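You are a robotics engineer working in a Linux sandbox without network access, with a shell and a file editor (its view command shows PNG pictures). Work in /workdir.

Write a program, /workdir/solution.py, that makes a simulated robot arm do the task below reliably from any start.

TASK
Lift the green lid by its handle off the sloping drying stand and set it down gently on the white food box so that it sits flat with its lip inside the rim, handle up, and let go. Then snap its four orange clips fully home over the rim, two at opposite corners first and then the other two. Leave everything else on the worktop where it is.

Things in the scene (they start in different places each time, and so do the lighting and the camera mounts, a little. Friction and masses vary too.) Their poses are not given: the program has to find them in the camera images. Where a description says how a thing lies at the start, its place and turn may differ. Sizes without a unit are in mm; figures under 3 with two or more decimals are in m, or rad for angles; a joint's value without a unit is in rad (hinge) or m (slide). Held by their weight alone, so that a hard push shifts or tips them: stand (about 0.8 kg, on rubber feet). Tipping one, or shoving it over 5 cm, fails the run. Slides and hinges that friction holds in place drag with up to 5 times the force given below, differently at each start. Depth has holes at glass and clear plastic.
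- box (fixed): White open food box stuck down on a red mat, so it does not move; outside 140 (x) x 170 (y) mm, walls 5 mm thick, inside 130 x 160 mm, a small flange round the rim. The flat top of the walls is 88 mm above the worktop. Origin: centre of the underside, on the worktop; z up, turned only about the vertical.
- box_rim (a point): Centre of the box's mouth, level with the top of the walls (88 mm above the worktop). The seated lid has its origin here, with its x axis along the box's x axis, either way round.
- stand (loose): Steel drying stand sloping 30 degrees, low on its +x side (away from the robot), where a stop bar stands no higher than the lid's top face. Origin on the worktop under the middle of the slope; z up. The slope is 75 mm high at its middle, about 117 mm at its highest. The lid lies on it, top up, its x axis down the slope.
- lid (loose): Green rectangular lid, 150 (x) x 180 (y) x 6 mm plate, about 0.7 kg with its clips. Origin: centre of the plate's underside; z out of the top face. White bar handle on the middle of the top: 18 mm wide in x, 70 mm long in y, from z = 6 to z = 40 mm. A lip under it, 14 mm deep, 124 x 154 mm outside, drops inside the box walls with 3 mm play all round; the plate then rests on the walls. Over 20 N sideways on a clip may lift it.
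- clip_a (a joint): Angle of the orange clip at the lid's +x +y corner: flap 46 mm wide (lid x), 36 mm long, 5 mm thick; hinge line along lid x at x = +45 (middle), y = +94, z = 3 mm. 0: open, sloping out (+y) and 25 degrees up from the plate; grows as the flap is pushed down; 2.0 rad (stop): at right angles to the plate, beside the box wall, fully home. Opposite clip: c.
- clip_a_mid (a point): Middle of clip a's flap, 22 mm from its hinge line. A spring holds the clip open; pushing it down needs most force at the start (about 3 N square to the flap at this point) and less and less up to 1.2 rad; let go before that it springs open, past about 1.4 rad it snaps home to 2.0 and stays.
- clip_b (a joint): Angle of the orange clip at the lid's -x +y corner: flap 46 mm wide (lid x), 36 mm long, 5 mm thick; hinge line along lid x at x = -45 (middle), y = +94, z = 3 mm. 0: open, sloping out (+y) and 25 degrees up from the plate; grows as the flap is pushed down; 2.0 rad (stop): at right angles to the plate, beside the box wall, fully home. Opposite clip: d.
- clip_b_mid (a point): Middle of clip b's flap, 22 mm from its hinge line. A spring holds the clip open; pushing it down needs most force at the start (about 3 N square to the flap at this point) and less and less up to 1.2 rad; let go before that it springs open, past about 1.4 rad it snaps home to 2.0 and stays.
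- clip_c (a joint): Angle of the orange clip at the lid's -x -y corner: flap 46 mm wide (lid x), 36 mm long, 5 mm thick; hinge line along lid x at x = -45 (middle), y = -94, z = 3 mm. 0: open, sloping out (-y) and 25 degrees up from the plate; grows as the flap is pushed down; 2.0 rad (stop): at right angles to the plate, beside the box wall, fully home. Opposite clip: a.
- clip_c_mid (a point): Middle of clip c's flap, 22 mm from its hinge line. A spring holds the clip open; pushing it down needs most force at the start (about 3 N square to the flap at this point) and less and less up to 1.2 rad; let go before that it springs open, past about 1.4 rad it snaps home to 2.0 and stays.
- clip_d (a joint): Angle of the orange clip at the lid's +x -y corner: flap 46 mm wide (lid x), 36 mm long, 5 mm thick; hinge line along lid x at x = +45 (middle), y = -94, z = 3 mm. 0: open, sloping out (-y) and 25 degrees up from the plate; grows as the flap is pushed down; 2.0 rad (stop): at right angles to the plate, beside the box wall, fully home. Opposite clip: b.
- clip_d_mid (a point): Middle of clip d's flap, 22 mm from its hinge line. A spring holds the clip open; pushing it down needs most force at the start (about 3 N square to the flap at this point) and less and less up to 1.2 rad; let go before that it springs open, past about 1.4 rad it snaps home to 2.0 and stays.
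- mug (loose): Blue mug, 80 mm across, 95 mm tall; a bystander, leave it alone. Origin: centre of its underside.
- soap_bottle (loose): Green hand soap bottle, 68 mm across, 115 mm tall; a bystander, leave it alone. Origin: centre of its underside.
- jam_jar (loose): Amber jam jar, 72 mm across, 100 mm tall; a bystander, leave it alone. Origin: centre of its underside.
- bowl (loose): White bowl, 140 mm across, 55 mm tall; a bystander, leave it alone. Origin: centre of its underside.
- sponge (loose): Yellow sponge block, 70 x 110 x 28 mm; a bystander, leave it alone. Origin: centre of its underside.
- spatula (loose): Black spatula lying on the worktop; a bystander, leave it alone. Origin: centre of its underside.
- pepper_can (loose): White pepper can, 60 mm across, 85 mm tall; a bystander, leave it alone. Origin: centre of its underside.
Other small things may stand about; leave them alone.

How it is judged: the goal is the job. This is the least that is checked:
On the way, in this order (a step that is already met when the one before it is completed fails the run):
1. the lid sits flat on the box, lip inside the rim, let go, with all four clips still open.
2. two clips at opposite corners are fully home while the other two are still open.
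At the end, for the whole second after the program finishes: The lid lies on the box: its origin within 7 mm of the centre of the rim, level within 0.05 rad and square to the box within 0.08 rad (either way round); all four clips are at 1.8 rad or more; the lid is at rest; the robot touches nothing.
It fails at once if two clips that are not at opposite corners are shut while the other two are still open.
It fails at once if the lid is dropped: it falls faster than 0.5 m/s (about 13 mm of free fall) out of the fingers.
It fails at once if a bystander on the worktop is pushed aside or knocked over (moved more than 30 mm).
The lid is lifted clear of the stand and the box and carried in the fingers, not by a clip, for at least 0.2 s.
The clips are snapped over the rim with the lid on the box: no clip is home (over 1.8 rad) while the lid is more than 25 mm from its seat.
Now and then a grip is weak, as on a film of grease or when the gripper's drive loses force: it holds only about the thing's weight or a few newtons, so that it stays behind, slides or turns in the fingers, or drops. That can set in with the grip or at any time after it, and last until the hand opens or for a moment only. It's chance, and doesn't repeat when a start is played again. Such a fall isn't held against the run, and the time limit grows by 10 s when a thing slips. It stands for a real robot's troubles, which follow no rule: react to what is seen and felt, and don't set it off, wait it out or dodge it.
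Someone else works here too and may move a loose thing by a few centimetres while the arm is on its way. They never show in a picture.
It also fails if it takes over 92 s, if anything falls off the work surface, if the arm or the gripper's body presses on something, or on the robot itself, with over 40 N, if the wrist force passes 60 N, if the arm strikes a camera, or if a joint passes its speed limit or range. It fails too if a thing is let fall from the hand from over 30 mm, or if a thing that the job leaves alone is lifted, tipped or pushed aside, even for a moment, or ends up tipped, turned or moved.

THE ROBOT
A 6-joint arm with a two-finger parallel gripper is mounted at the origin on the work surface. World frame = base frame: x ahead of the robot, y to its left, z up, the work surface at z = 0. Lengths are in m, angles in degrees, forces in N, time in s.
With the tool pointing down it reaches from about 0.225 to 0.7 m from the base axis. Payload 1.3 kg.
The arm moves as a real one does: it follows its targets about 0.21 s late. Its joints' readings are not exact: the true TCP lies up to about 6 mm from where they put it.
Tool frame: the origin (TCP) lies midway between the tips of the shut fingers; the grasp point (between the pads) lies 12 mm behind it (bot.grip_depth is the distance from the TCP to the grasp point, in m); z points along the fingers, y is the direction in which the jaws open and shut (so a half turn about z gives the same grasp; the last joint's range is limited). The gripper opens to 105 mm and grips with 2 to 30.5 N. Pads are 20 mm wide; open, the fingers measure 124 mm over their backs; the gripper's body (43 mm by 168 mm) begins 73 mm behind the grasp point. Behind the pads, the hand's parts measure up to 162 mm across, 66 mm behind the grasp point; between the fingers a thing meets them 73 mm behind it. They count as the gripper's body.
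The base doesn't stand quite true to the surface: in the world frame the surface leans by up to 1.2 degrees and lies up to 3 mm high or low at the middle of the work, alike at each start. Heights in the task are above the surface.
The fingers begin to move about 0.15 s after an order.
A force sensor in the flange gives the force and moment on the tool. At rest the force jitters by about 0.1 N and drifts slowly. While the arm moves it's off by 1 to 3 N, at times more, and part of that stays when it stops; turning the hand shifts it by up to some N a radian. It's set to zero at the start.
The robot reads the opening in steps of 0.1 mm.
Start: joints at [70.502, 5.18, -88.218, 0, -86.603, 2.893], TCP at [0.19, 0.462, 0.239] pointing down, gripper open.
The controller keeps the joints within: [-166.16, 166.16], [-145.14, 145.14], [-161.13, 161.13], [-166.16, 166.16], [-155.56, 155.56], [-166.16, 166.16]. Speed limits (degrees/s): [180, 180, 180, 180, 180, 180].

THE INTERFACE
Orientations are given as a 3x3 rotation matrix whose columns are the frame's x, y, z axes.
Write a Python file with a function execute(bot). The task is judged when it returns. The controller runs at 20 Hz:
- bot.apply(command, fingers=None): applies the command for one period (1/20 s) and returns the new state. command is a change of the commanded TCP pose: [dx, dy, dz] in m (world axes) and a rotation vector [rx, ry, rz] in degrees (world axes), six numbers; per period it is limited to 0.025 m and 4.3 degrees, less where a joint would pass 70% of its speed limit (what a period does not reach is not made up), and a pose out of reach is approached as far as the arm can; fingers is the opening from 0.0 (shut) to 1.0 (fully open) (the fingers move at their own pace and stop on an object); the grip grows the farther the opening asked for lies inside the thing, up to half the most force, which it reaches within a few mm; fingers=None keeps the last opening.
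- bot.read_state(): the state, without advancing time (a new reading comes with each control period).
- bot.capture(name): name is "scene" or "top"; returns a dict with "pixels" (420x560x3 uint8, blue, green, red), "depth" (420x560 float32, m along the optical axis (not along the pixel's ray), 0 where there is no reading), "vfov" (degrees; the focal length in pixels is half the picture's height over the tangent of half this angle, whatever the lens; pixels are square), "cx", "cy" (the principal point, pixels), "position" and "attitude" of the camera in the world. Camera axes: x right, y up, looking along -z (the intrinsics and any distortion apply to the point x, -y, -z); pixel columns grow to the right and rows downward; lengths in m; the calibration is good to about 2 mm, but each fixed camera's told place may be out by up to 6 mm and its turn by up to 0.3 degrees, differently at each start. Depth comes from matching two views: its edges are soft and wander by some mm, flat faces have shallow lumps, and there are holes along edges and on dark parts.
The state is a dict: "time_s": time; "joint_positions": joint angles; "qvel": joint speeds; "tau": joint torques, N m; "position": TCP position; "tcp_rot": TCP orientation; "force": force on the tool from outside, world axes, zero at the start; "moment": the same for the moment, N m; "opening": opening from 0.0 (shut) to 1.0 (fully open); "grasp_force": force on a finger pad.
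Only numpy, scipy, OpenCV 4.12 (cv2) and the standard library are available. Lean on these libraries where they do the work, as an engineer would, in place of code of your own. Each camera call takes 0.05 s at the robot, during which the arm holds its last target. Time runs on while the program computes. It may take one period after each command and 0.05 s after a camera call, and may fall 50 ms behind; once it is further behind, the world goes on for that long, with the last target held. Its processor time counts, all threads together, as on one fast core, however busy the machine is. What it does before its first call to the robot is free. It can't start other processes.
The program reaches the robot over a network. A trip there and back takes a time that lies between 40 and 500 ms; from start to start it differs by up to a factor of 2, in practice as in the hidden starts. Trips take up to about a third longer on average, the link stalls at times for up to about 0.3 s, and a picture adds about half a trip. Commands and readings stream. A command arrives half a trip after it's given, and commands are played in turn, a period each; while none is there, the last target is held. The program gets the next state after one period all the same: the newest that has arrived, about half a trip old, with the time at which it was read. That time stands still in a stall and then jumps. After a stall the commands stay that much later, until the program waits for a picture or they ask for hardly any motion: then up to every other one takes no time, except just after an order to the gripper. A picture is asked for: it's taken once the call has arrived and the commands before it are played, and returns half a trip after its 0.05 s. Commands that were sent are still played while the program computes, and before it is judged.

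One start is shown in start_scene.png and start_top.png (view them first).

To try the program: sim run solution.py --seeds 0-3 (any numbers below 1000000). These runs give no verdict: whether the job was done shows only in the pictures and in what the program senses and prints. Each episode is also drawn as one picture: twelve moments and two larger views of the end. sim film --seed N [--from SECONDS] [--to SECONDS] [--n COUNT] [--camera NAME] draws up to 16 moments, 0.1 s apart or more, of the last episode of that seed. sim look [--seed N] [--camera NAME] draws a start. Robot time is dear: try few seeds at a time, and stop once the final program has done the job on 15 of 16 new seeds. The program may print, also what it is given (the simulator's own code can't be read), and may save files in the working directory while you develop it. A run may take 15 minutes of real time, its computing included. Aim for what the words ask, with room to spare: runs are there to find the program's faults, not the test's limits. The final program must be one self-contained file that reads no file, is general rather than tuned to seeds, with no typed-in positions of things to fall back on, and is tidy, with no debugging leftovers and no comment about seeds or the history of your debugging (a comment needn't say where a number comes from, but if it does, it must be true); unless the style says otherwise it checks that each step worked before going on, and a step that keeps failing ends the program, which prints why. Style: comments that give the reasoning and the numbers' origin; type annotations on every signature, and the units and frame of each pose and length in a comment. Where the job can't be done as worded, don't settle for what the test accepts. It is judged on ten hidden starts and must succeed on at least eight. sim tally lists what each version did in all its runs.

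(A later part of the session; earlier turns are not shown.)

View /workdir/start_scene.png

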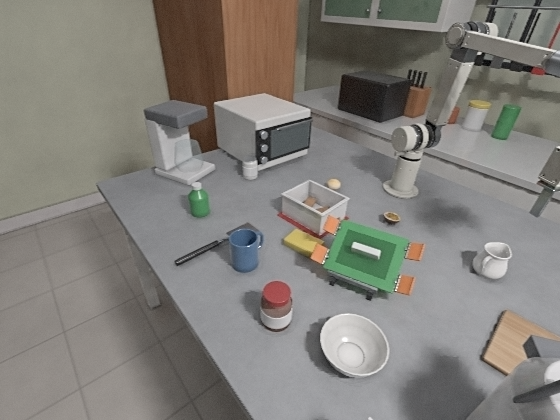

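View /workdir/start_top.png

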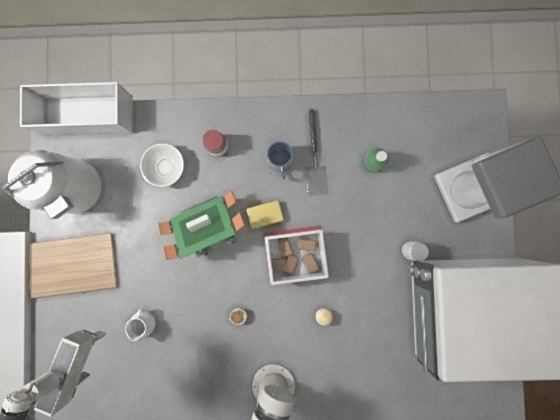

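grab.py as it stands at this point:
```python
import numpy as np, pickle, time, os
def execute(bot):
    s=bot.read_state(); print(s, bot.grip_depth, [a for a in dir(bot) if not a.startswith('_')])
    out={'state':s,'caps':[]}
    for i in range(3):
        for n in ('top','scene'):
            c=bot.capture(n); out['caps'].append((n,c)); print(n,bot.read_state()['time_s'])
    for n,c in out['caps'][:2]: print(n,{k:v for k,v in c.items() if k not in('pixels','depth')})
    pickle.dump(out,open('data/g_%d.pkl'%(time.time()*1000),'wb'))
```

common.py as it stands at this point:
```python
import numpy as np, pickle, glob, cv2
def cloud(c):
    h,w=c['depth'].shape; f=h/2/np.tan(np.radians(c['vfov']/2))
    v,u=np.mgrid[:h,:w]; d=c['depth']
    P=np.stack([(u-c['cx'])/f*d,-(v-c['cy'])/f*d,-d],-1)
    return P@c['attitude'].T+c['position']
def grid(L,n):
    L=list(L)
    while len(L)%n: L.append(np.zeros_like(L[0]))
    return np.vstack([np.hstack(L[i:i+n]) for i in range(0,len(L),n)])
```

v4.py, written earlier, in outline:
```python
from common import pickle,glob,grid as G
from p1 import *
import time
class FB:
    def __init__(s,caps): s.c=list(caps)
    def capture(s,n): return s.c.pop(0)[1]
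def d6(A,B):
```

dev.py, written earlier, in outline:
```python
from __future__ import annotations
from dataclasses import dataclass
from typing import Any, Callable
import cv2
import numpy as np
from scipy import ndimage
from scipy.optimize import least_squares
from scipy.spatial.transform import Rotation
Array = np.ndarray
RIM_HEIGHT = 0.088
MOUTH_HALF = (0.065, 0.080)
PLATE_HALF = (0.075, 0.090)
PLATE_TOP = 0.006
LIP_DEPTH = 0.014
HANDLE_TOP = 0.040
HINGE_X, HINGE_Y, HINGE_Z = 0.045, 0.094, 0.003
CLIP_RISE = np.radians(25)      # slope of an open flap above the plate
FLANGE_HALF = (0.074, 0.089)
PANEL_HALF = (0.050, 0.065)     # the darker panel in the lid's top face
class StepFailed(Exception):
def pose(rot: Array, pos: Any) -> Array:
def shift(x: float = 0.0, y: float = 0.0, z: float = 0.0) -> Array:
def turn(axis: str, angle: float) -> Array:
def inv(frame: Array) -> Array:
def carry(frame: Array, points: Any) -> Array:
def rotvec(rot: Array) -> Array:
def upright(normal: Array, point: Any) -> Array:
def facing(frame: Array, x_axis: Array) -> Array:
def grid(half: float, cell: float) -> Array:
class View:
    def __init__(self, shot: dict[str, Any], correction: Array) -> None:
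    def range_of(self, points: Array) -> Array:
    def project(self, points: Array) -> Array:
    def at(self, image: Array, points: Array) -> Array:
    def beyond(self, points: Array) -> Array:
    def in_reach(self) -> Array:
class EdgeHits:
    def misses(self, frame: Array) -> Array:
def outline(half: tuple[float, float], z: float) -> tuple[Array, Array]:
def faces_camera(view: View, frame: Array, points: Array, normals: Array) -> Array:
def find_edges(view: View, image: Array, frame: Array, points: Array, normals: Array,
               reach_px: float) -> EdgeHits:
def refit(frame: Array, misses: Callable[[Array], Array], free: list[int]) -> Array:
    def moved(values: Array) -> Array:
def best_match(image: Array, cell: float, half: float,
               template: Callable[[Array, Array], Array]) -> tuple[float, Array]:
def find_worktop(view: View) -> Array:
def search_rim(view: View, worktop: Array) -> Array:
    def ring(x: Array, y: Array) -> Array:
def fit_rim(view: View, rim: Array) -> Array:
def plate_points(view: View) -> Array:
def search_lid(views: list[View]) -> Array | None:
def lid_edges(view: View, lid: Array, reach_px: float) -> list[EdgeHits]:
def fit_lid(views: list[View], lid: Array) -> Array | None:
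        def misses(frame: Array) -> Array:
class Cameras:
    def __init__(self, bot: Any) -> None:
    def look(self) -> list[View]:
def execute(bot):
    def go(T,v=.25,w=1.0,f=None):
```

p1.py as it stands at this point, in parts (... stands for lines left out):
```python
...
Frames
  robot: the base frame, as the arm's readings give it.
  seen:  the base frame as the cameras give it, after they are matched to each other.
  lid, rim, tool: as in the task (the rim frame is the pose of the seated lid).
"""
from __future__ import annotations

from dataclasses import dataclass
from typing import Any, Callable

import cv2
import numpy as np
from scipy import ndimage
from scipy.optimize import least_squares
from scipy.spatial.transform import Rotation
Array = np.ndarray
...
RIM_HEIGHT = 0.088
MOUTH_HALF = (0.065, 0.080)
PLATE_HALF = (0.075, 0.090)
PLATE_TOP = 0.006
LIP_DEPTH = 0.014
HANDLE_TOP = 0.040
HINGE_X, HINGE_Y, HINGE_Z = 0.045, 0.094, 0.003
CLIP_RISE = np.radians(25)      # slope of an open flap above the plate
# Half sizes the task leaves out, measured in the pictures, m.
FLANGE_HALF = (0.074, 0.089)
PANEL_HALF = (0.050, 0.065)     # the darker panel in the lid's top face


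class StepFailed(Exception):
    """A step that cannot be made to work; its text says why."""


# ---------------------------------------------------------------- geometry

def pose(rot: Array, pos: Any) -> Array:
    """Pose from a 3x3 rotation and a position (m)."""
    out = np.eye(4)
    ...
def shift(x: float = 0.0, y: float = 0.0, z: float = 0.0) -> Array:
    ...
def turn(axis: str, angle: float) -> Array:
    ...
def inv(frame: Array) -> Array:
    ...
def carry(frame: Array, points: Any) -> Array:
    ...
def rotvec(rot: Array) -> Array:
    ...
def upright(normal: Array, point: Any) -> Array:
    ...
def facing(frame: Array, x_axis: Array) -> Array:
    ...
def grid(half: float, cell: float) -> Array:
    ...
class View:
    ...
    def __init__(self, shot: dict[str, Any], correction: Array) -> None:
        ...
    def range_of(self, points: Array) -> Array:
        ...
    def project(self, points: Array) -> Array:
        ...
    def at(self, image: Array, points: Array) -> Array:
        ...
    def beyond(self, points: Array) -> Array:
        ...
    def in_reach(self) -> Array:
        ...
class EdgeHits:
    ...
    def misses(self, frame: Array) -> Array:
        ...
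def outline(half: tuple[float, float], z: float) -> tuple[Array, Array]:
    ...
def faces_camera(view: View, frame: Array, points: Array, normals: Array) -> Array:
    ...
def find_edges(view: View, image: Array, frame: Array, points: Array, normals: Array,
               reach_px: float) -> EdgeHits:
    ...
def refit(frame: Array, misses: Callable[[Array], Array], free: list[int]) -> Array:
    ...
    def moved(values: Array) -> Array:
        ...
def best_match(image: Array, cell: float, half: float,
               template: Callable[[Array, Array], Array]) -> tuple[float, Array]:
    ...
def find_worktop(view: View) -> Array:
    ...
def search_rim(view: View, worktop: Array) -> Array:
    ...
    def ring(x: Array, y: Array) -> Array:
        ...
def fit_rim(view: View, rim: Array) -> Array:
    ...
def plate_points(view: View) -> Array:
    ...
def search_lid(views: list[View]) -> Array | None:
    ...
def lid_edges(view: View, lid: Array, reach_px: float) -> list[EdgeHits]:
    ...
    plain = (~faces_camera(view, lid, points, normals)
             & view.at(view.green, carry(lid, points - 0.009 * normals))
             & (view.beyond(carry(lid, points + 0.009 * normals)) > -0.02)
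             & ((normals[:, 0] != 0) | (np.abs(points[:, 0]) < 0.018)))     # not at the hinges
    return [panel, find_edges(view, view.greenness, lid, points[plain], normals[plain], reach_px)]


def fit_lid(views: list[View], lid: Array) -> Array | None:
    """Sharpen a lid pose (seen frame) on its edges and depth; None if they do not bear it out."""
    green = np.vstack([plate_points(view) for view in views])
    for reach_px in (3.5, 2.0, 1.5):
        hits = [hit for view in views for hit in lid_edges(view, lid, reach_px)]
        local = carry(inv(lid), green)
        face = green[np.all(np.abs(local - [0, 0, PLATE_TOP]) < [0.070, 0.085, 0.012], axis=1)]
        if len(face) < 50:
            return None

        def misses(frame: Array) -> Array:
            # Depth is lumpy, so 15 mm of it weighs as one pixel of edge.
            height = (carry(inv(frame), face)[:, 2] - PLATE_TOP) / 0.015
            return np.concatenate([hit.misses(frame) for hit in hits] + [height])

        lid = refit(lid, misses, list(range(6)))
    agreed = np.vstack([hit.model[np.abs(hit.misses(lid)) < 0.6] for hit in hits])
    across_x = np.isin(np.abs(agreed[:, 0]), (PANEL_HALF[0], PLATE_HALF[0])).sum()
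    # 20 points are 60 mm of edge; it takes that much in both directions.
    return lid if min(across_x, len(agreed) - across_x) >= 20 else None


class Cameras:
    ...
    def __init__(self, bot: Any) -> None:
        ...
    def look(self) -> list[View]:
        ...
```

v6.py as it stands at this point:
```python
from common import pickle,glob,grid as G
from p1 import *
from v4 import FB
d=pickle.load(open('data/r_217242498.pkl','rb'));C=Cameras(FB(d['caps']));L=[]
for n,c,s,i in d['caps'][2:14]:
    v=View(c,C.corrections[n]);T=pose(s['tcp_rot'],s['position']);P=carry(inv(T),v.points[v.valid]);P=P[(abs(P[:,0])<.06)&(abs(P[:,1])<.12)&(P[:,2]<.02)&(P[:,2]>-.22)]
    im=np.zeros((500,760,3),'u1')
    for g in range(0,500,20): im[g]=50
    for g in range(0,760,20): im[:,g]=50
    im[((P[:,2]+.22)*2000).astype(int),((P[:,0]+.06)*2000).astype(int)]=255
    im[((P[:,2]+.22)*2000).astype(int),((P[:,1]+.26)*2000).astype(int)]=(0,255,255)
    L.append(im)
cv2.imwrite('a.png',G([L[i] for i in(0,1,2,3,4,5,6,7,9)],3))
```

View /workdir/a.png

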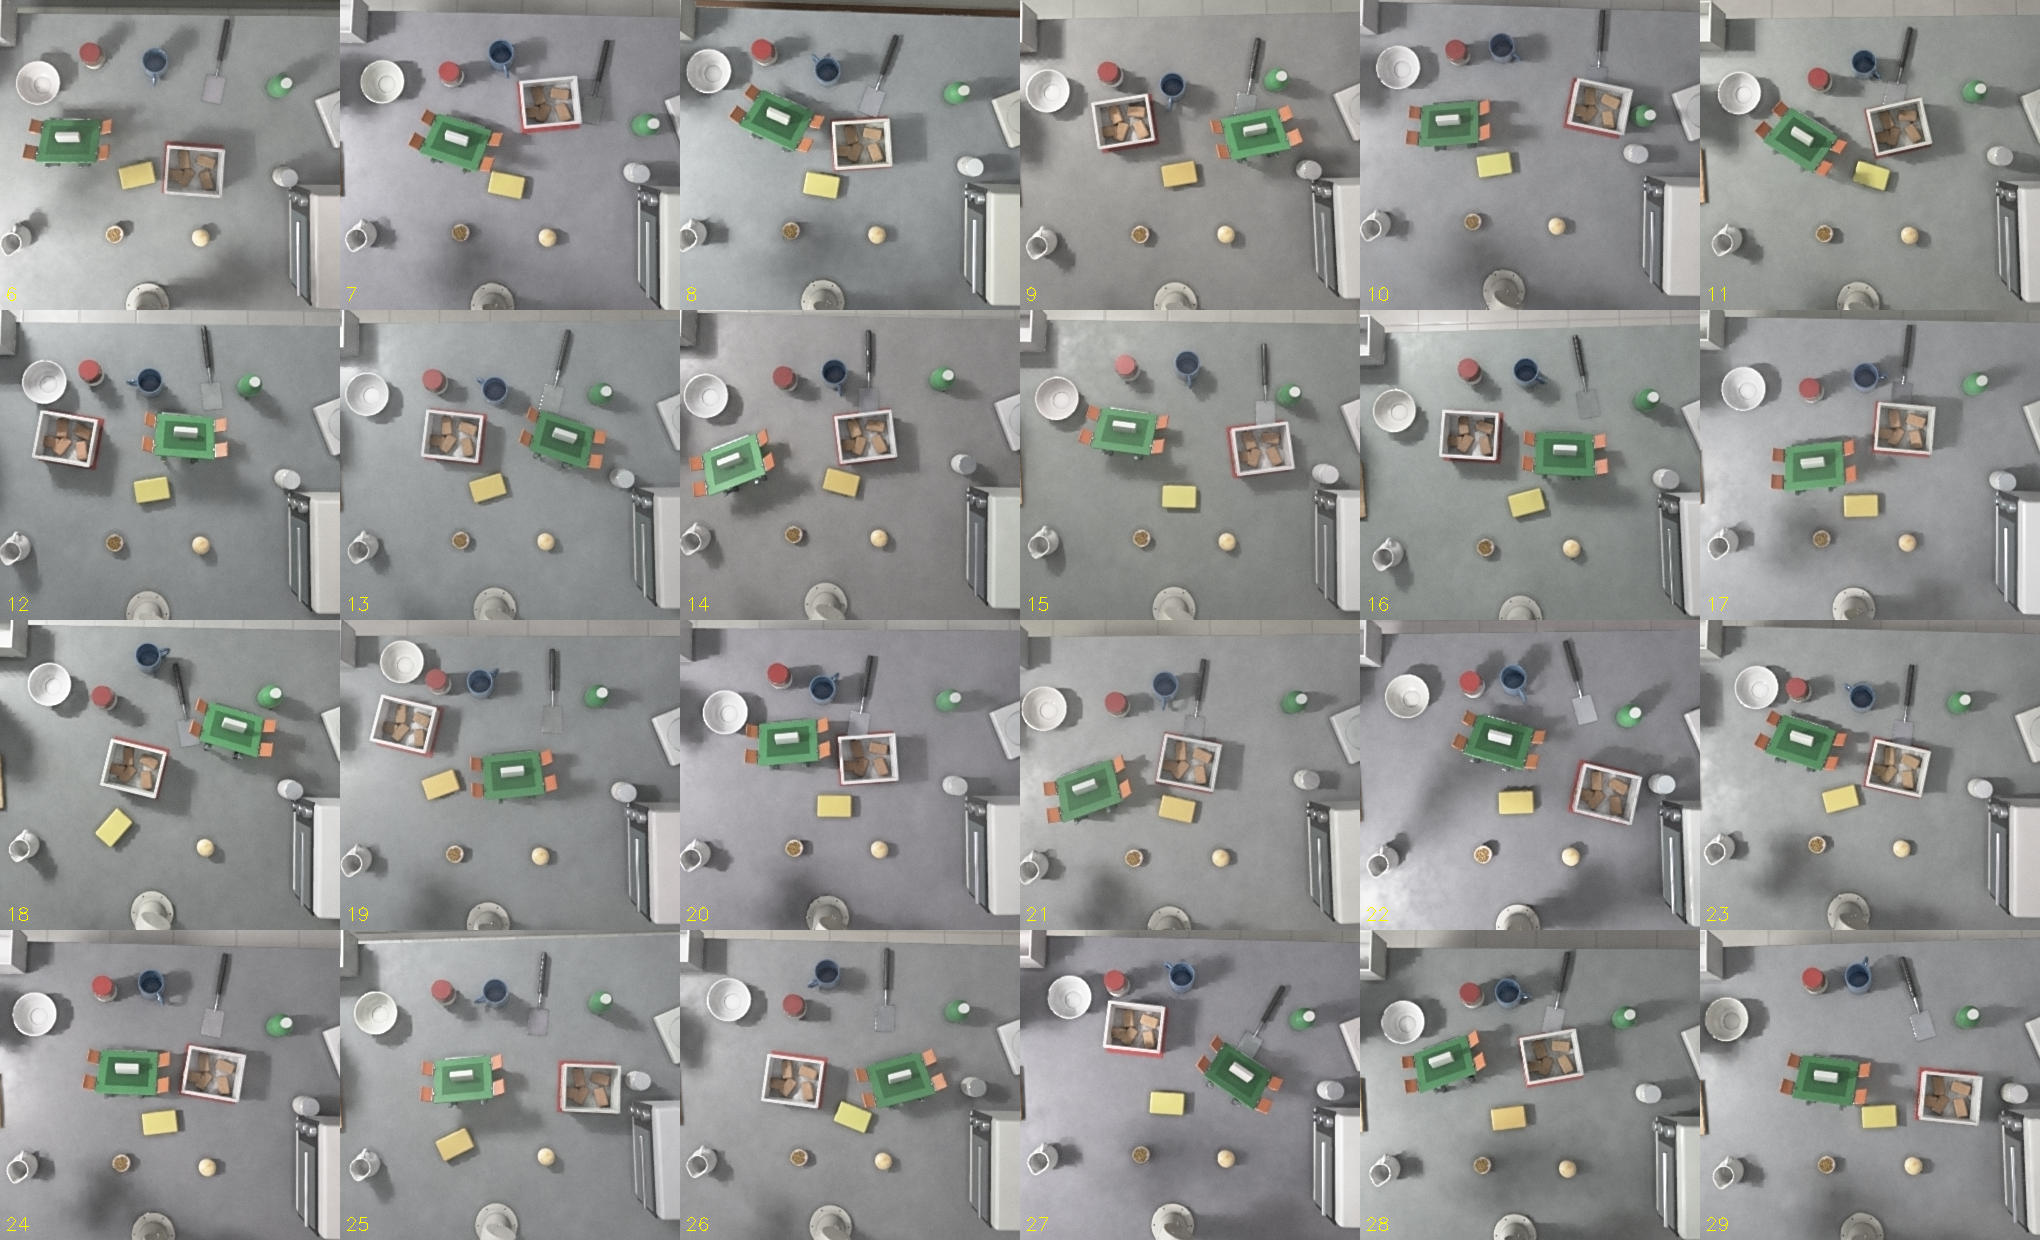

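```bash
cd /workdir; cat > grab.py <<'E'
import pickle, time
def execute(bot):
    out={'caps':[(n,bot.capture(n)) for n in ('top','scene')]}
    f='data/h_%d.pkl'%(time.time()*1000); print(f); pickle.dump(out,open(f,'wb'))
E
sim run grab.py --seeds 10,22,25,19,20 | grep -E "seed|data"; cat > v7.py <<'E'
from common import pickle,glob,grid as G
from p1 import *
from v4 import FB
L=[]
for f in sorted(glob.glob('data/h_*')):
    d=pickle.load(open(f,'rb'));C=Cameras(FB(d['caps']));l=fit_lid(C.first,search_lid(C.first));print(f,C.rim[:3,3],l[:3,3])
    v=C.first[0];uv=v.project(carry(C.rim,grid(.22,.001))).astype('f4');im=cv2.remap(d['caps'][0][1]['pixels'],uv[...,0],uv[...,1],cv2.INTER_CUBIC)
    h=np.full(im.shape,0,'u1')
    for v in C.first:
        P=carry(inv(C.rim),v.points[v.valid]);P=P[(abs(P[:,:2])<.218).all(1)];P=P[np.argsort(P[:,2])]
        col=cv2.applyColorMap(np.clip((P[:,2]+.088)/.14*255,0,255).astype('u1'),cv2.COLORMAP_TURBO)[:,0]
        for p,c in zip(P,col):
            if p[2]>-.04: cv2.circle(h,(int(p[1]*1e3+220),int(p[0]*1e3+220)),1,c.tolist(),-1)
    for a in (im,h):
      for sx in(1,-1):
        for sy in(1,-1): cv2.rectangle(a,(220+sy*94,220+sx*22),(220+sy*130,220+sx*68),(255,0,255),1)
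    L+=[im,h]
cv2.imwrite('a.png',G(L,4))
E
python v7.py
```

View /workdir/a.png

```text
seed 10: ran (2.02 s)
    data/h_1799217484890.pkl
seed 22: ran (1.9 s)
    data/h_1799217484760.pkl
seed 25: ran (1.72 s)
    data/h_1799217484574.pkl
seed 19: ran (1.77 s)
    data/h_1799217484670.pkl
seed 20: ran (1.95 s)
    data/h_1799217486919.pkl
data/h_1799217484574.pkl [ 0.44 -0.31  0.08] [0.47 0.09 0.08]
data/h_1799217484670.pkl [0.64 0.27 0.09] [ 0.48 -0.07  0.08]
data/h_1799217484760.pkl [ 0.41 -0.27  0.09] [0.57 0.05 0.09]
data/h_1799217484890.pkl [ 0.61 -0.29  0.08] [0.54 0.18 0.09]
data/h_1799217486919.pkl [ 0.51 -0.13  0.09] [0.56 0.11 0.09]
```

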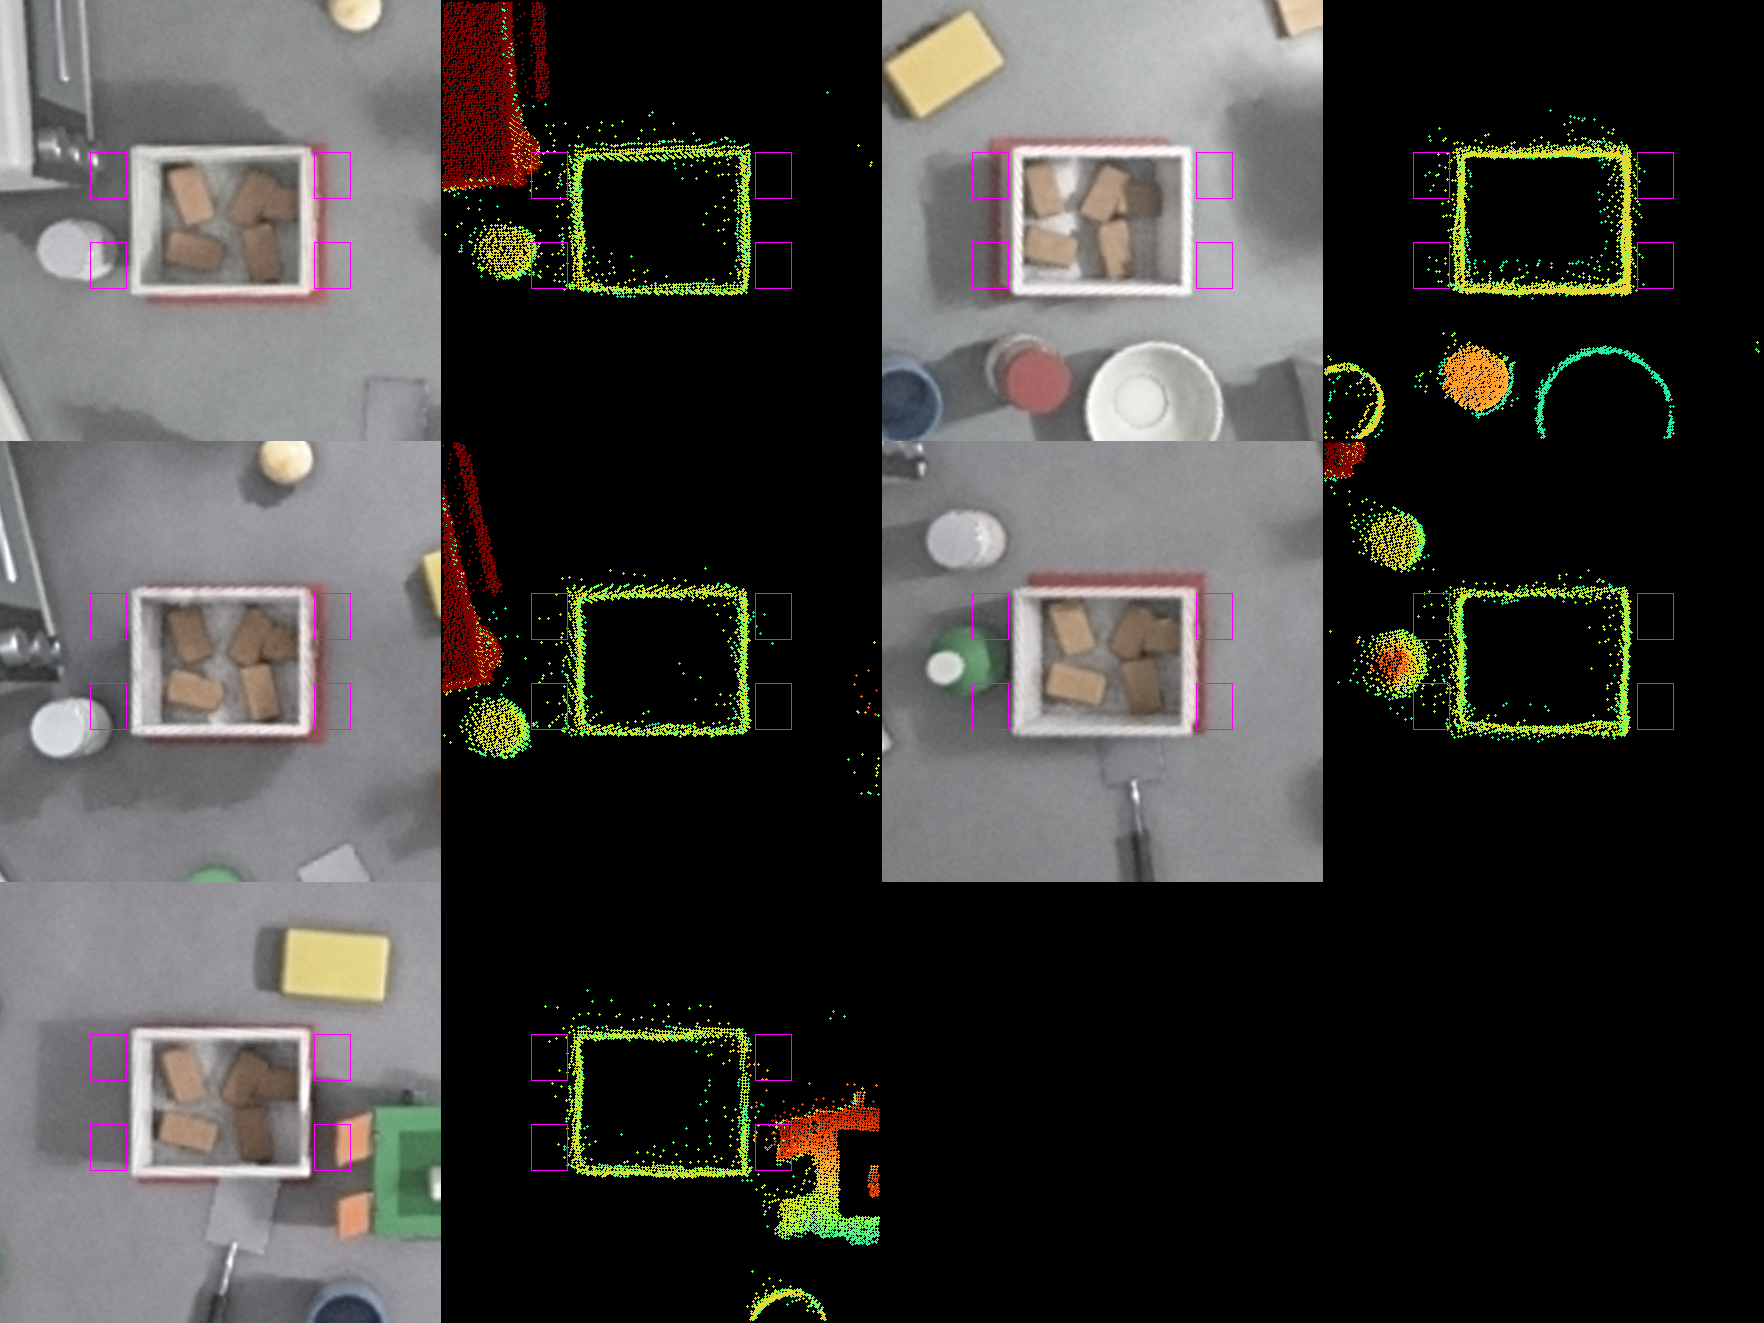

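```bash
cd /workdir; python - <<'E'
s=open('p1.py').read()
s=s.replace('''def fit_lid(views: list[View], lid: Array) -> Array | None:
    """Sharpen a lid pose (seen frame) on its edges and depth; None if they do not bear it out."""''','''def fit_lid(views: list[View], lid: Array) -> tuple[int, Array]:
    """Sharpen a lid pose (seen frame) on its edges and depth.

    Also returns how many edge points bear it out, in the direction that has fewer.
    """''')
s=s.replace('''        if len(face) < 50:
            return None
''','''        if len(face) < 50:
            return 0, lid
''')
s=s.replace('''    # 20 points are 60 mm of edge; it takes that much in both directions.
    return lid if min(across_x, len(agreed) - across_x) >= 20 else None
''','''    return int(min(across_x, len(agreed) - across_x)), lid


def find_lid(views: list[View], guess: Array | None = None) -> Array | None:
    """The lid's pose (seen frame), turned like `guess` if there is one; None if not seen.

    A fresh search competes with the guess, since the lid may have slipped or been moved.
    """
    fits = [fit_lid(views, start) for start in (guess, search_lid(views)) if start is not None]
    support, lid = max(fits, key=lambda fit: fit[0], default=(0, None))
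    if support < 20:    # 60 mm of edge
        return None
    return lid if guess is None else facing(lid, guess[:3, 0])


def box_distance(points: Array, box: tuple[float, float, float, float]) -> Array:
    """Signed distance (m) of points from one of the hand's boxes, both in the tool frame."""
    half_x, half_y, back, front = box
    over = np.abs(points - [0, 0, (back + front) / 2]) - [half_x, half_y, (front - back) / 2]
    return np.linalg.norm(np.maximum(over, 0), axis=-1) + np.minimum(over.max(axis=-1), 0)


def find_hand(views: list[View], tool: Array) -> Array:
    """Move a tool pose (seen frame) so that the hand's body lies where depth shows it."""
    half_x, half_y, back, front = HAND_BODY
    points = carry(inv(tool), np.vstack([view.points[view.valid] for view in views]))
    points = points[box_distance(points, HAND_BODY) < 0.02]
    eyes = carry(inv(tool), [view.camera[:3, 3] for view in views])
    offset = np.zeros(3)
    # Each face that a camera looks at squarely enough fixes one coordinate.
    # Its borders, where depth is soft, and the wrist on the back face are left out.
    for band in (0.018, 0.008, 0.005):
        for axis, planes in enumerate(((-half_x, half_x), (-half_y, half_y), (back,))):
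            p = points - offset
            inner = np.c_[np.abs(p[:, 0]) < half_x - 0.006, np.abs(p[:, 1]) < half_y - 0.008,
                          (p[:, 2] > back + 0.008) & (p[:, 2] < front - 0.015)]
            inner[:, axis] = axis != 2 or np.abs(p[:, 1]) > 0.035
            gaps = np.concatenate([np.empty(0)] + [
                p[inner.all(axis=1), axis] - plane for plane in planes
                if np.any(np.sign(plane) * (eyes[:, axis] - plane) > 0.15 * np.linalg.norm(eyes, axis=1))])
            gaps = gaps[np.abs(gaps) < band]
            if len(gaps) >= 30:
                offset[axis] += np.median(gaps)
    return tool @ shift(*offset)


def flap_points(corner: tuple[int, int], angle: float) -> Array:
    """Points (lid frame, m) on the outer part of the flap at `corner` when at `angle`."""
    along, out = np.meshgrid(np.linspace(-0.015, 0.015, 7), np.linspace(0.022, 0.032, 4))
    slope = CLIP_RISE - angle
    return np.stack([corner[0] * HINGE_X + along, corner[1] * (HINGE_Y + out * np.cos(slope)),
                     HINGE_Z + out * np.sin(slope)], axis=-1).reshape(-1, 3)


def clip_is_home(top: View, lid: Array, corner: tuple[int, int]) -> bool:
    """Whether the top camera sees no flap anywhere short of the angle at which it snaps home."""
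    if np.mean(top.beyond(carry(lid, flap_points(corner, 0.0))) < -0.03) > 0.5:
        raise StepFailed("a clip is hidden from the top camera")
    return all(top.at(top.orange, carry(lid, flap_points(corner, angle))).mean() < 0.5
               for angle in np.arange(0.0, 1.41, 0.2))
''')
s=s.replace('''

class StepFailed''','''
# Boxes round the hand in the tool frame: half x, half y, back z, front z, m.
# The body's back face was measured in the depth pictures; the rest is from the task.
HAND_BODY = (0.0215, 0.084, -0.165, -0.078)
SHUT_FINGERS = (0.010, 0.010, -0.078, 0.0)
FULL_OPENING = 0.105
HANDLE_WIDTH = 0.018
# The arm's build, fitted to its joint and TCP readings, m. Stretched straight,
# the wrist is 0.799 from the shoulder; 0.793 leaves the elbow bent by 14 degrees.
SHOULDER = np.array([0.0, 0.0, 0.2234])
WRIST_TO_TCP = 0.2844
WRIST_REACH = 0.793
PERIOD = 0.05


class StepFailed''')
open('p1.py','w').write(s)
E
cat > p2.py <<'E'


# ------------------------------------------------------------------ motion

def wrist_of(tool: Array) -> Array:
    """The wrist's position (m) relative to the shoulder for a tool pose (robot frame)."""
    return carry(tool, (0, 0, -WRIST_TO_TCP)) - SHOULDER


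def pulled_into_reach(tool: Array) -> Array:
    """A tool pose (robot frame), drawn level toward the base as far as the reach demands."""
    wrist = wrist_of(tool)
    radius = np.hypot(*wrist[:2])
    excess = max(0.0, radius - np.sqrt(WRIST_REACH ** 2 - wrist[2] ** 2))
    return shift(*(-excess * wrist[:2] / radius)) @ tool


def leant_into_reach(tool: Array) -> Array:
    """A tool pose (robot frame), leant toward the base about its TCP as the reach demands."""
    axis = np.cross(tool[:3, 3], (0, 0, 1))
    axis /= np.linalg.norm(axis)
    for angle in np.radians(np.arange(0, 15.1, 0.5)):
        leant = pose(Rotation.from_rotvec(angle * axis).as_matrix() @ tool[:3, :3], tool[:3, 3])
        if np.linalg.norm(wrist_of(leant)) <= WRIST_REACH:
            return leant
    raise StepFailed("the lid is out of reach")


class Arm:
    """Smooth, guarded moves. Poses given and returned are the tool's, in the seen frame."""

    def __init__(self, bot: Any) -> None:
        self.bot = bot
        self.state = bot.read_state()
        self.offset = np.zeros(3)       # seen frame minus robot frame near the hand, m
        self.goal = self.reading()      # the commanded pose, robot frame
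        self.stale = 0                  # periods since the last new reading
        self.forces = [self.state["force"]]

    def reading(self) -> Array:
        """The tool's pose in the robot frame."""
        return pose(self.state["tcp_rot"], self.state["position"])

    def tool(self) -> Array:
        """The tool's pose in the seen frame."""
        return shift(*self.offset) @ self.reading()

    def gap(self) -> float:
        """The gap (m) between the pads."""
        return self.state["opening"] * FULL_OPENING

    def force(self) -> Array:
        """The force (N, robot axes) on the tool, averaged over two periods against jitter."""
        return np.mean(self.forces[-2:], axis=0)

    def step(self, goal: Array, gap: float | None = None) -> None:
        """Command a pose (robot frame) and, if given, a gap (m) for one period."""
        change = np.r_[goal[:3, 3] - self.goal[:3, 3],
                       np.degrees(rotvec(goal[:3, :3] @ self.goal[:3, :3].T))]
        state = self.bot.apply(change, fingers=None if gap is None else gap / FULL_OPENING)
        self.stale = 0 if state["time_s"] > self.state["time_s"] else self.stale + 1
        self.goal, self.state = goal, state
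        self.forces.append(state["force"])

    def rest(self, gap: float | None = None) -> None:
        """Hold the target, with a new gap (m) if given, until arm and fingers are still."""
        still = 0
        for count in range(60):
            before, gap_before = self.reading(), self.gap()
            self.step(self.goal, gap)
            if not self.stale:
                moved = np.linalg.norm(self.reading()[:3, 3] - before[:3, 3])
                still = still + 1 if max(moved, abs(self.gap() - gap_before)) < 1.5e-4 else 0
            # An order takes up to about half a second to show in the readings.
            arrived = gap is None or abs(self.gap() - gap) < 0.002 or self.state["grasp_force"] > 1
            if count >= 8 and still >= 2 and arrived:
                return

    def path(self, legs: list[tuple[Array, float]], turn_rate: float) -> list[Array]:
        """One pose (robot frame) a period along straight legs, with the corners rounded."""
        origin = Rotation.from_matrix(self.goal[:3, :3])
        samples = [np.r_[self.goal[:3, 3], 0, 0, 0]]
        for target, speed in legs:
            end = np.r_[target[:3, 3] - self.offset, rotvec(target[:3, :3] @ self.goal[:3, :3].T)]
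            span = end - samples[-1]
            duration = max(np.linalg.norm(span[:3]) / speed, np.linalg.norm(span[3:]) / turn_rate)
            samples += list(np.linspace(samples[-1], end, int(duration / PERIOD) + 2)[1:])
        # A running mean over 0.35 s keeps accelerations near 1 m/s^2 at the top speed.
        padded = np.pad(samples, ((3, 3), (0, 0)), mode="edge")
        smooth = ndimage.uniform_filter1d(padded, 7, axis=0, mode="nearest")[1:]
        rotations = (Rotation.from_rotvec(smooth[:, 3:]) * origin).as_matrix()
        return [pulled_into_reach(pose(rot, pos)) for rot, pos in zip(rotations, smooth[:, :3])]

    def move(self, legs: list[tuple[Array, float]], stop: Callable[[], bool] | None = None,
             gap: float | None = None, turn_rate: float = 1.0) -> bool:
        """Follow legs of (pose, speed in m/s), turning at up to `turn_rate` (rad/s), and rest.

        Returns False if `stop` ended the move; the arm then stays where it was read to be,
        which takes back the commands that were still on their way.
        """
        poses = self.path(legs, turn_rate)
        for goal in poses + [poses[-1]] * (6 if stop else 0):    # keep watch while the arm catches up
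            while stop and 2 <= self.stale < 20:    # never press on blind in a stall
                self.step(self.goal, gap)
            self.step(goal, gap)
            if stop and stop():
                for back in self.path([(self.tool(), 0.3)], 1.0)[1::2] + [self.reading()]:
                    self.step(back)
                self.rest()
                return False
        self.rest()
        return True

    def pushed(self, limit: float) -> Callable[[], bool]:
        """A stop for when the force has changed by `limit` (N) from now; the sensor drifts."""
        start = self.force()
        return lambda: bool(np.linalg.norm(self.force() - start) > limit)


# ---------------------------------------------------------------- the task

# The tool in the lid's frame, fingers down, jaws along the lid's x (across the handle).
HAND_DOWN = pose(np.array([[0, 1, 0], [1, 0, 0], [0, 0, -1.0]]), (0, 0, 0))
# Fingertips 4 mm off the plate: the whole pad is on the handle, with room to slide.
GRIP = shift(z=PLATE_TOP + 0.004) @ HAND_DOWN
FAST, CARRY, NEAR, CREEP = 0.3, 0.2, 0.06, 0.012     # speeds, m/s
# Heights above the rim's plane, m. The stand (117 mm) is the tallest thing to be crossed,
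# 29 mm above it; with the lid on the stand, the raised clips reach about 65 mm above it.
CARRY_HEIGHT = 0.075
TRAVEL_HEIGHT = 0.13
CLIP_PAIRS = (((1, 1), (-1, -1)), ((-1, 1), (1, -1)))   # signs of x and y: a, c and b, d


def apart(first: Array, second: Array) -> tuple[float, float]:
    """Distance (m) and angle (rad) between two poses."""
    return (float(np.linalg.norm(first[:3, 3] - second[:3, 3])),
            float(np.linalg.norm(rotvec(first[:3, :3].T @ second[:3, :3]))))


def alike(first: Array, second: Array, distance: float, degrees: float) -> bool:
    """Whether two poses are within `distance` (m) and `degrees` of each other."""
    away, angle = apart(first, second)
    return away <= distance and angle <= np.radians(degrees)


class Job:
    """The steps of the task. Poses are in the seen frame unless a comment says otherwise."""

    def __init__(self, bot: Any) -> None:
        self.arm = Arm(bot)
        self.cameras = Cameras(bot)
        self.rim = self.cameras.rim
        self.views = self.cameras.first
        lid = find_lid(self.views)
        if lid is None:
            raise StepFailed("the lid is not to be seen")
        self.lid = lid
        self.obstacles = self.things_round_box()

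    def things_round_box(self) -> Array:
        """Points (m) of what stands near the box, as seen before the arm came over it."""
        top = self.views[0]
        points = top.points[top.valid]
        x, y, z = carry(inv(self.rim), points).T
        near = (np.abs(x) < 0.2) & (np.abs(y) < 0.25) & (z > -0.04) & (z < 0.2)
        box = (np.abs(x) < FLANGE_HALF[0] + 0.015) & (np.abs(y) < FLANGE_HALF[1] + 0.015)
        lid = np.all(np.abs(carry(inv(self.lid), points)) < (0.09, 0.145, 0.05), axis=1)
        return points[near & ~box & ~lid]

    def say(self, text: str) -> None:
        """Report a step."""
        print(f"{self.arm.state['time_s']:5.1f} s  {text}")

    def look(self, guess: Array) -> bool:
        """With the arm at rest, find hand and lid anew. False if the lid is not seen."""
        self.views = self.cameras.look()
        self.arm.offset = find_hand(self.views, self.arm.tool())[:3, 3] - self.arm.reading()[:3, 3]
        lid = find_lid(self.views, guess)
        self.lid = guess if lid is None else lid
        DBG(self, guess, lid)
        return lid is not None

    def raised(self, frame: Array, height: float) -> Array:
        """A pose moved straight up to `height` (m) above the rim's plane, if it is lower."""
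        now = carry(inv(self.rim), frame[:3, 3])[2]
        return shift(*self.rim[:3, 2] * max(0.0, height - now)) @ frame

    def stand_aside(self) -> None:
        """Swing the arm out of both cameras' view of the lid, and look."""
        # To the left, where the arm started: that side is free, and behind the
        # lid for the scene camera. 0.45 rad clears the clips by a hand's width.
        bearing = np.arctan2(self.lid[1, 3], self.lid[0, 3]) + 0.45
        aside = self.raised(shift(0.42 * np.cos(bearing), 0.42 * np.sin(bearing)) @ HAND_DOWN,
                            TRAVEL_HEIGHT)
        self.arm.move([(self.raised(self.arm.tool(), CARRY_HEIGHT), FAST), (aside, FAST)])
        if not (self.look(self.lid) or self.look(self.lid)):
            raise StepFailed("the lid is not to be seen, or does not lie handle up")

    def holding(self) -> bool:
        """Whether the jaws stand at the handle's width."""
        return abs(self.arm.gap() - HANDLE_WIDTH) < 0.006

    def seated(self) -> bool:
        """Whether the lid, as last seen, lies flat on the rim.

        With its lip caught on a wall, its middle would be 7 mm or more too high.
        """
        local = facing(inv(self.rim) @ self.lid, np.array([1.0, 0, 0]))
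        return abs(local[2, 3]) < 0.003 and alike(local, np.eye(4), 0.0065, 3.0) \
            and local[2, 2] > np.cos(np.radians(1.8))

    def grip_pose(self) -> Array:
        """Where the tool goes to grip the lid as last seen."""
        # Joint 6 stays within its range if the lid's x is within 90 degrees
        # of a line 20 degrees to the right of straight out from the base.
        self.lid = facing(self.lid, carry(turn("z", np.radians(-20)), self.lid[:3, 3] * [1, 1, 0]))
        # Err 1 mm uphill: the jaws then draw the lid off the stop bar and do not shove the stand.
        uphill = 0.002 * self.lid[2, 0]
        to_robot = shift(*-self.arm.offset)
        return inv(to_robot) @ leant_into_reach(to_robot @ self.lid @ shift(x=uphill) @ GRIP)

    def straddle_handle(self) -> None:
        """Bring the open fingers down either side of the handle."""
        above = shift(z=-0.055)     # tool frame; the fingertips clear the handle by 25 mm
        start = self.grip_pose() @ above
        legs = [(start, 0.15)]
        if apart(start, self.arm.tool())[0] > 0.08:
            legs = [(self.raised(self.arm.tool(), TRAVEL_HEIGHT), FAST),
                    (self.raised(start, TRAVEL_HEIGHT), FAST)] + legs
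        self.arm.move(legs, gap=FULL_OPENING)
        for _ in range(4):
            if not self.look(self.lid):
                self.stand_aside()
                return self.straddle_handle()
            grip = self.grip_pose()
            if alike(grip, self.arm.tool(), 0.004, 3.0):
                return
            # A few mm sideways fit between the open jaws; for more, go round above the handle.
            off = carry(inv(grip), self.arm.tool()[:3, 3])
            if off[2] > -0.035 and np.hypot(off[0], off[1]) > 0.015:
                self.say("the lid has been moved")
                self.arm.move([(self.arm.tool() @ above, 0.15)])
            if np.hypot(off[0], off[1]) > 0.008:
                self.arm.move([(grip @ above, 0.15)])
            self.arm.move([(grip @ shift(z=-0.012), NEAR), (grip, 0.025)], self.arm.pushed(7.0))
        raise StepFailed("the fingers do not get round the handle")

    def pick_up(self) -> Array | None:
        """Grip the lid and lift it a little. Returns its pose in the tool frame, or None."""
        self.straddle_handle()
        self.arm.rest(gap=0.0)
        gripped = self.arm.tool()
        held = inv(gripped) @ self.lid
        if not self.holding():
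            self.say("the jaws missed the handle")
            return None
        # Square off the slope, which takes the plate past the stop bar.
        self.arm.move([(shift(*self.lid[:3, 2] * 0.02) @ gripped, NEAR)])
        seen = self.look(self.arm.tool() @ held)
        now_held = inv(self.arm.tool()) @ self.lid
        if seen and self.holding() and now_held[2, 3] - held[2, 3] < 0.005 \
                and apart(now_held, inv(GRIP))[1] < np.radians(6):
            return now_held
        self.say("the lid slipped as it was lifted; putting it back")
        if self.holding():
            self.arm.move([(gripped, 0.02)], self.arm.pushed(9.0))
        return None

    def put_on_box(self, held: Array) -> None:
        """Carry the lid (`held`: its pose in the tool frame) over the box and lower it in."""
        arm = self.arm
        seat = facing(self.rim, np.array([1.0, 0, 0]))
        level = self.raised(pose(seat[:3, :3], self.lid[:3, 3]), CARRY_HEIGHT)
        midway = pose(self.lid[:3, :3], (self.lid[:3, 3] + level[:3, 3]) / 2)
        route = [(midway, 0.12), (level, 0.12), (seat @ shift(z=CARRY_HEIGHT), CARRY),
                 (seat @ shift(z=0.04), 0.1)]
        if not arm.move([(lid @ inv(held), speed) for lid, speed in route],
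                        lambda: not self.holding(), turn_rate=0.7):
            self.say("the lid slipped out of the fingers")
            return
        # The cameras see lid and rim side by side, so their errors and the arm's cancel.
        poised = seat @ shift(z=LIP_DEPTH + 0.006)
        for _ in range(8):
            seen = self.look(arm.tool() @ held)
            held = inv(arm.tool()) @ self.lid
            if seen and self.seated():
                return
            if not self.holding() or (seen and carry(inv(held), (0, 0, 0))[2] > HANDLE_TOP):
                self.say("the lid slipped out of the fingers")
                return
            off = inv(seat) @ self.lid
            lined_up = alike(shift(z=-off[2, 3]) @ off, np.eye(4), 0.0015, 1.0)
            lip_inside = off[2, 3] < 0.006 and alike(off, np.eye(4), 0.008, 3.0)
            if seen and (lined_up or lip_inside):
                self.lower(seat, held)
            else:
                clear = self.raised(self.lid, LIP_DEPTH + 0.006)
                arm.move([(clear @ inv(held), NEAR), (poised @ inv(held), NEAR)],
                         arm.pushed(12.0), turn_rate=0.4)
        raise StepFailed("the lid's lip does not go inside the rim")

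    def lower(self, seat: Array, held: Array) -> None:
        """Lower the lid until the box takes its weight (7 N), or to 3 mm below its seat."""
        start = self.arm.force()[2]
        self.arm.move([(seat @ shift(z=-0.003) @ inv(held), CREEP)],
                      lambda: self.arm.force()[2] - start > 5.0)

    def let_go(self) -> None:
        """Open the fingers, draw them back past the handle and see how the lid lies."""
        self.arm.rest(gap=0.06)
        self.arm.move([(self.arm.tool() @ shift(z=-0.055), 0.15)])
        if not self.look(self.lid):
            self.stand_aside()

    def close_box(self) -> None:
        """Get the lid seated, taking it up again wherever a slip leaves it."""
        for _ in range(4):
            held = self.pick_up()
            if held is not None:
                self.say("lid lifted")
                self.put_on_box(held)
            self.let_go()
            if self.seated():
                self.say("lid seated")
                return
        raise StepFailed("the lid keeps ending up off its seat")

    def plan_push(self, corner: tuple[int, int]) -> list[Array]:
        """Tool poses that push a clip home, with the hand clear of its neighbours.

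        They are: above the handle's height, just over the flap, flap level, and done.
        """
        side = corner[1]
        plans = []
        for lean, pitch, along in product(np.radians((0, 7, 14)), np.radians((0, -8, -16, 8)),
                                          (0.0, -0.012, 0.012)):
            # The fingertips' inner edge, as (out, up) from the hinge, m. It ends where the
            # flap is at about 1.6 rad, past the snap, with the fingers 7 mm off the hinge.
            end = 0.010 + 0.016 * np.tan(lean)
            track = ((0.014, 0.058), (0.014, 0.024), (0.014, -0.006), (end, -0.023))
            hand = turn("x", side * lean) @ shift(y=side * SHUT_FINGERS[0]) @ turn("y", pitch) @ HAND_DOWN
            poses = [self.lid @ shift(corner[0] * HINGE_X + along, side * (HINGE_Y + out), HINGE_Z + up)
                     @ hand for out, up in track]
            if any(np.linalg.norm(wrist_of(shift(*-self.arm.offset) @ p)) > WRIST_REACH for p in poses):
                continue
            gaps = [box_distance(carry(inv(p), self.obstacles), box)
                    for p in poses for box in (HAND_BODY, SHUT_FINGERS)]
            room = min(np.min(gap, initial=0.015) for gap in gaps)
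            # 15 mm of room is plenty; given that, the plainest pose wins.
            plans.append((room - 0.01 * (lean + abs(pitch)) - 0.1 * abs(along), poses))
            DBGP(corner, lean, pitch, along, room)
        if not plans:
            raise StepFailed("a clip is out of reach")
        return max(plans, key=lambda plan: plan[0])[1]

    def push_clip(self, corner: tuple[int, int]) -> None:
        """Push one clip down with the shut fingertips, and come back up."""
        above, over, level, done = self.plan_push(corner)
        self.arm.move([(self.raised(self.arm.tool(), HANDLE_TOP + 0.02), 0.15), (above, FAST),
                       (over, 0.12)], gap=0.0)
        # The spring needs about 5 N this near the hinge; 20 N could lift the lid.
        if not self.arm.move([(level, 0.05), (done, 0.035)], self.arm.pushed(14.0)):
            self.say("the push met too much force")
        self.retreat = above

    def snap_clips(self) -> None:
        """Snap one diagonal pair, make sure of it, and only then snap the other."""
        for pair in CLIP_PAIRS:
            todo = list(pair)
            for _ in range(3):
                for corner in todo:
                    self.push_clip(corner)
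                self.stand_aside()
                if not self.seated():
                    raise StepFailed("the lid has left its seat")
                todo = [corner for corner in pair if not clip_is_home(self.views[0], self.lid, corner)]
                if not todo:
                    break
                self.say("a clip is still open")
            else:
                raise StepFailed("a clip does not snap home")
            self.say("two opposite clips home")


def execute(bot: Any) -> None:
    """Do the task, or print why it could not be done."""
    try:
        job = Job(bot)
        job.close_box()
        job.snap_clips()
    except StepFailed as failure:
        print(f"Stopped: {failure}.")
E
sed -i 's/^from dataclasses import dataclass/from dataclasses import dataclass\nfrom itertools import product/' p1.py
sed -i '/self.retreat = above/d' p2.py
cat > dbg.py <<'E'

np.set_printoptions(precision=1,suppress=True,linewidth=170)
def _d6(A,B):
    D=inv(A)@B; return np.r_[D[:3,3]*1e3,np.degrees(rotvec(D[:3,:3]))]
def DBG(j,g,l):
    print('      %.1f'%j.arm.state['time_s'],'off',j.arm.offset*1e3,'lid/rim',None if l is None else _d6(j.rim,l),'grip/lid',None if l is None else _d6(l@GRIP,j.arm.tool()),'F',j.arm.force(),'gap %.1f/%.1fN'%(j.arm.gap()*1e3,j.arm.state['grasp_force']),'lag',(j.arm.reading()-j.arm.goal)[:3,3]*1e3)
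def DBGP(*a): pass
E
cat > mk.sh <<'E'
cat p1.py p2.py dbg.py logw.py > dev.py
E
sh mk.sh; cat > v8.py <<'E'
from common import pickle
from dev import *
from v4 import FB
d=pickle.load(open('data/r_217242498.pkl','rb'));C=Cameras(FB(d['caps']))
for k in range(2,14,2):
    vs=[View(c,C.corrections[n]) for n,c,s,i in d['caps'][k:k+2]];s=d['caps'][k][2];T=pose(s['tcp_rot'],s['position'])
    t=_tm.process_time() if 0 else 0
    print((find_hand(vs,T)-T)[:3,3]*1e3,[(inv(T)@find_hand([v],T))[:3,3]*1e3 for v in vs],find_lid(vs)[:3,3]*1e3)
E
python v8.py
```

```text
[2.   2.29 0.24] [array([ 2.03, -0.  , -0.17]), array([ 3.14,  0.85, -0.34])] [451.35 235.94  92.72]
[ 0.33  2.09 -0.25] [array([ 2.81,  0.58, -0.42]), array([ 0.87,  2.18, -0.56])] [450.93 235.79  92.56]
[ 1.95  1.95 -0.32] [array([0.  , 0.  , 0.14]), array([1.95, 1.97, 0.76])] [451.09 235.86  92.67]
[ 1.26  1.92 -1.93] [array([0.  , 0.  , 1.76]), array([1.59, 1.61, 2.24])] [451.04 235.81  92.54]
[ 1.13  2.08 -2.44] [array([0.  , 0.  , 1.83]), array([1.81, 1.51, 3.05])] [451.06 235.77  92.58]
[ 0.73  2.27 -0.3 ] [array([ 2.56, -0.  ,  0.91]), array([1.89, 0.71, 0.  ])] [451.08 235.76  92.58]
```

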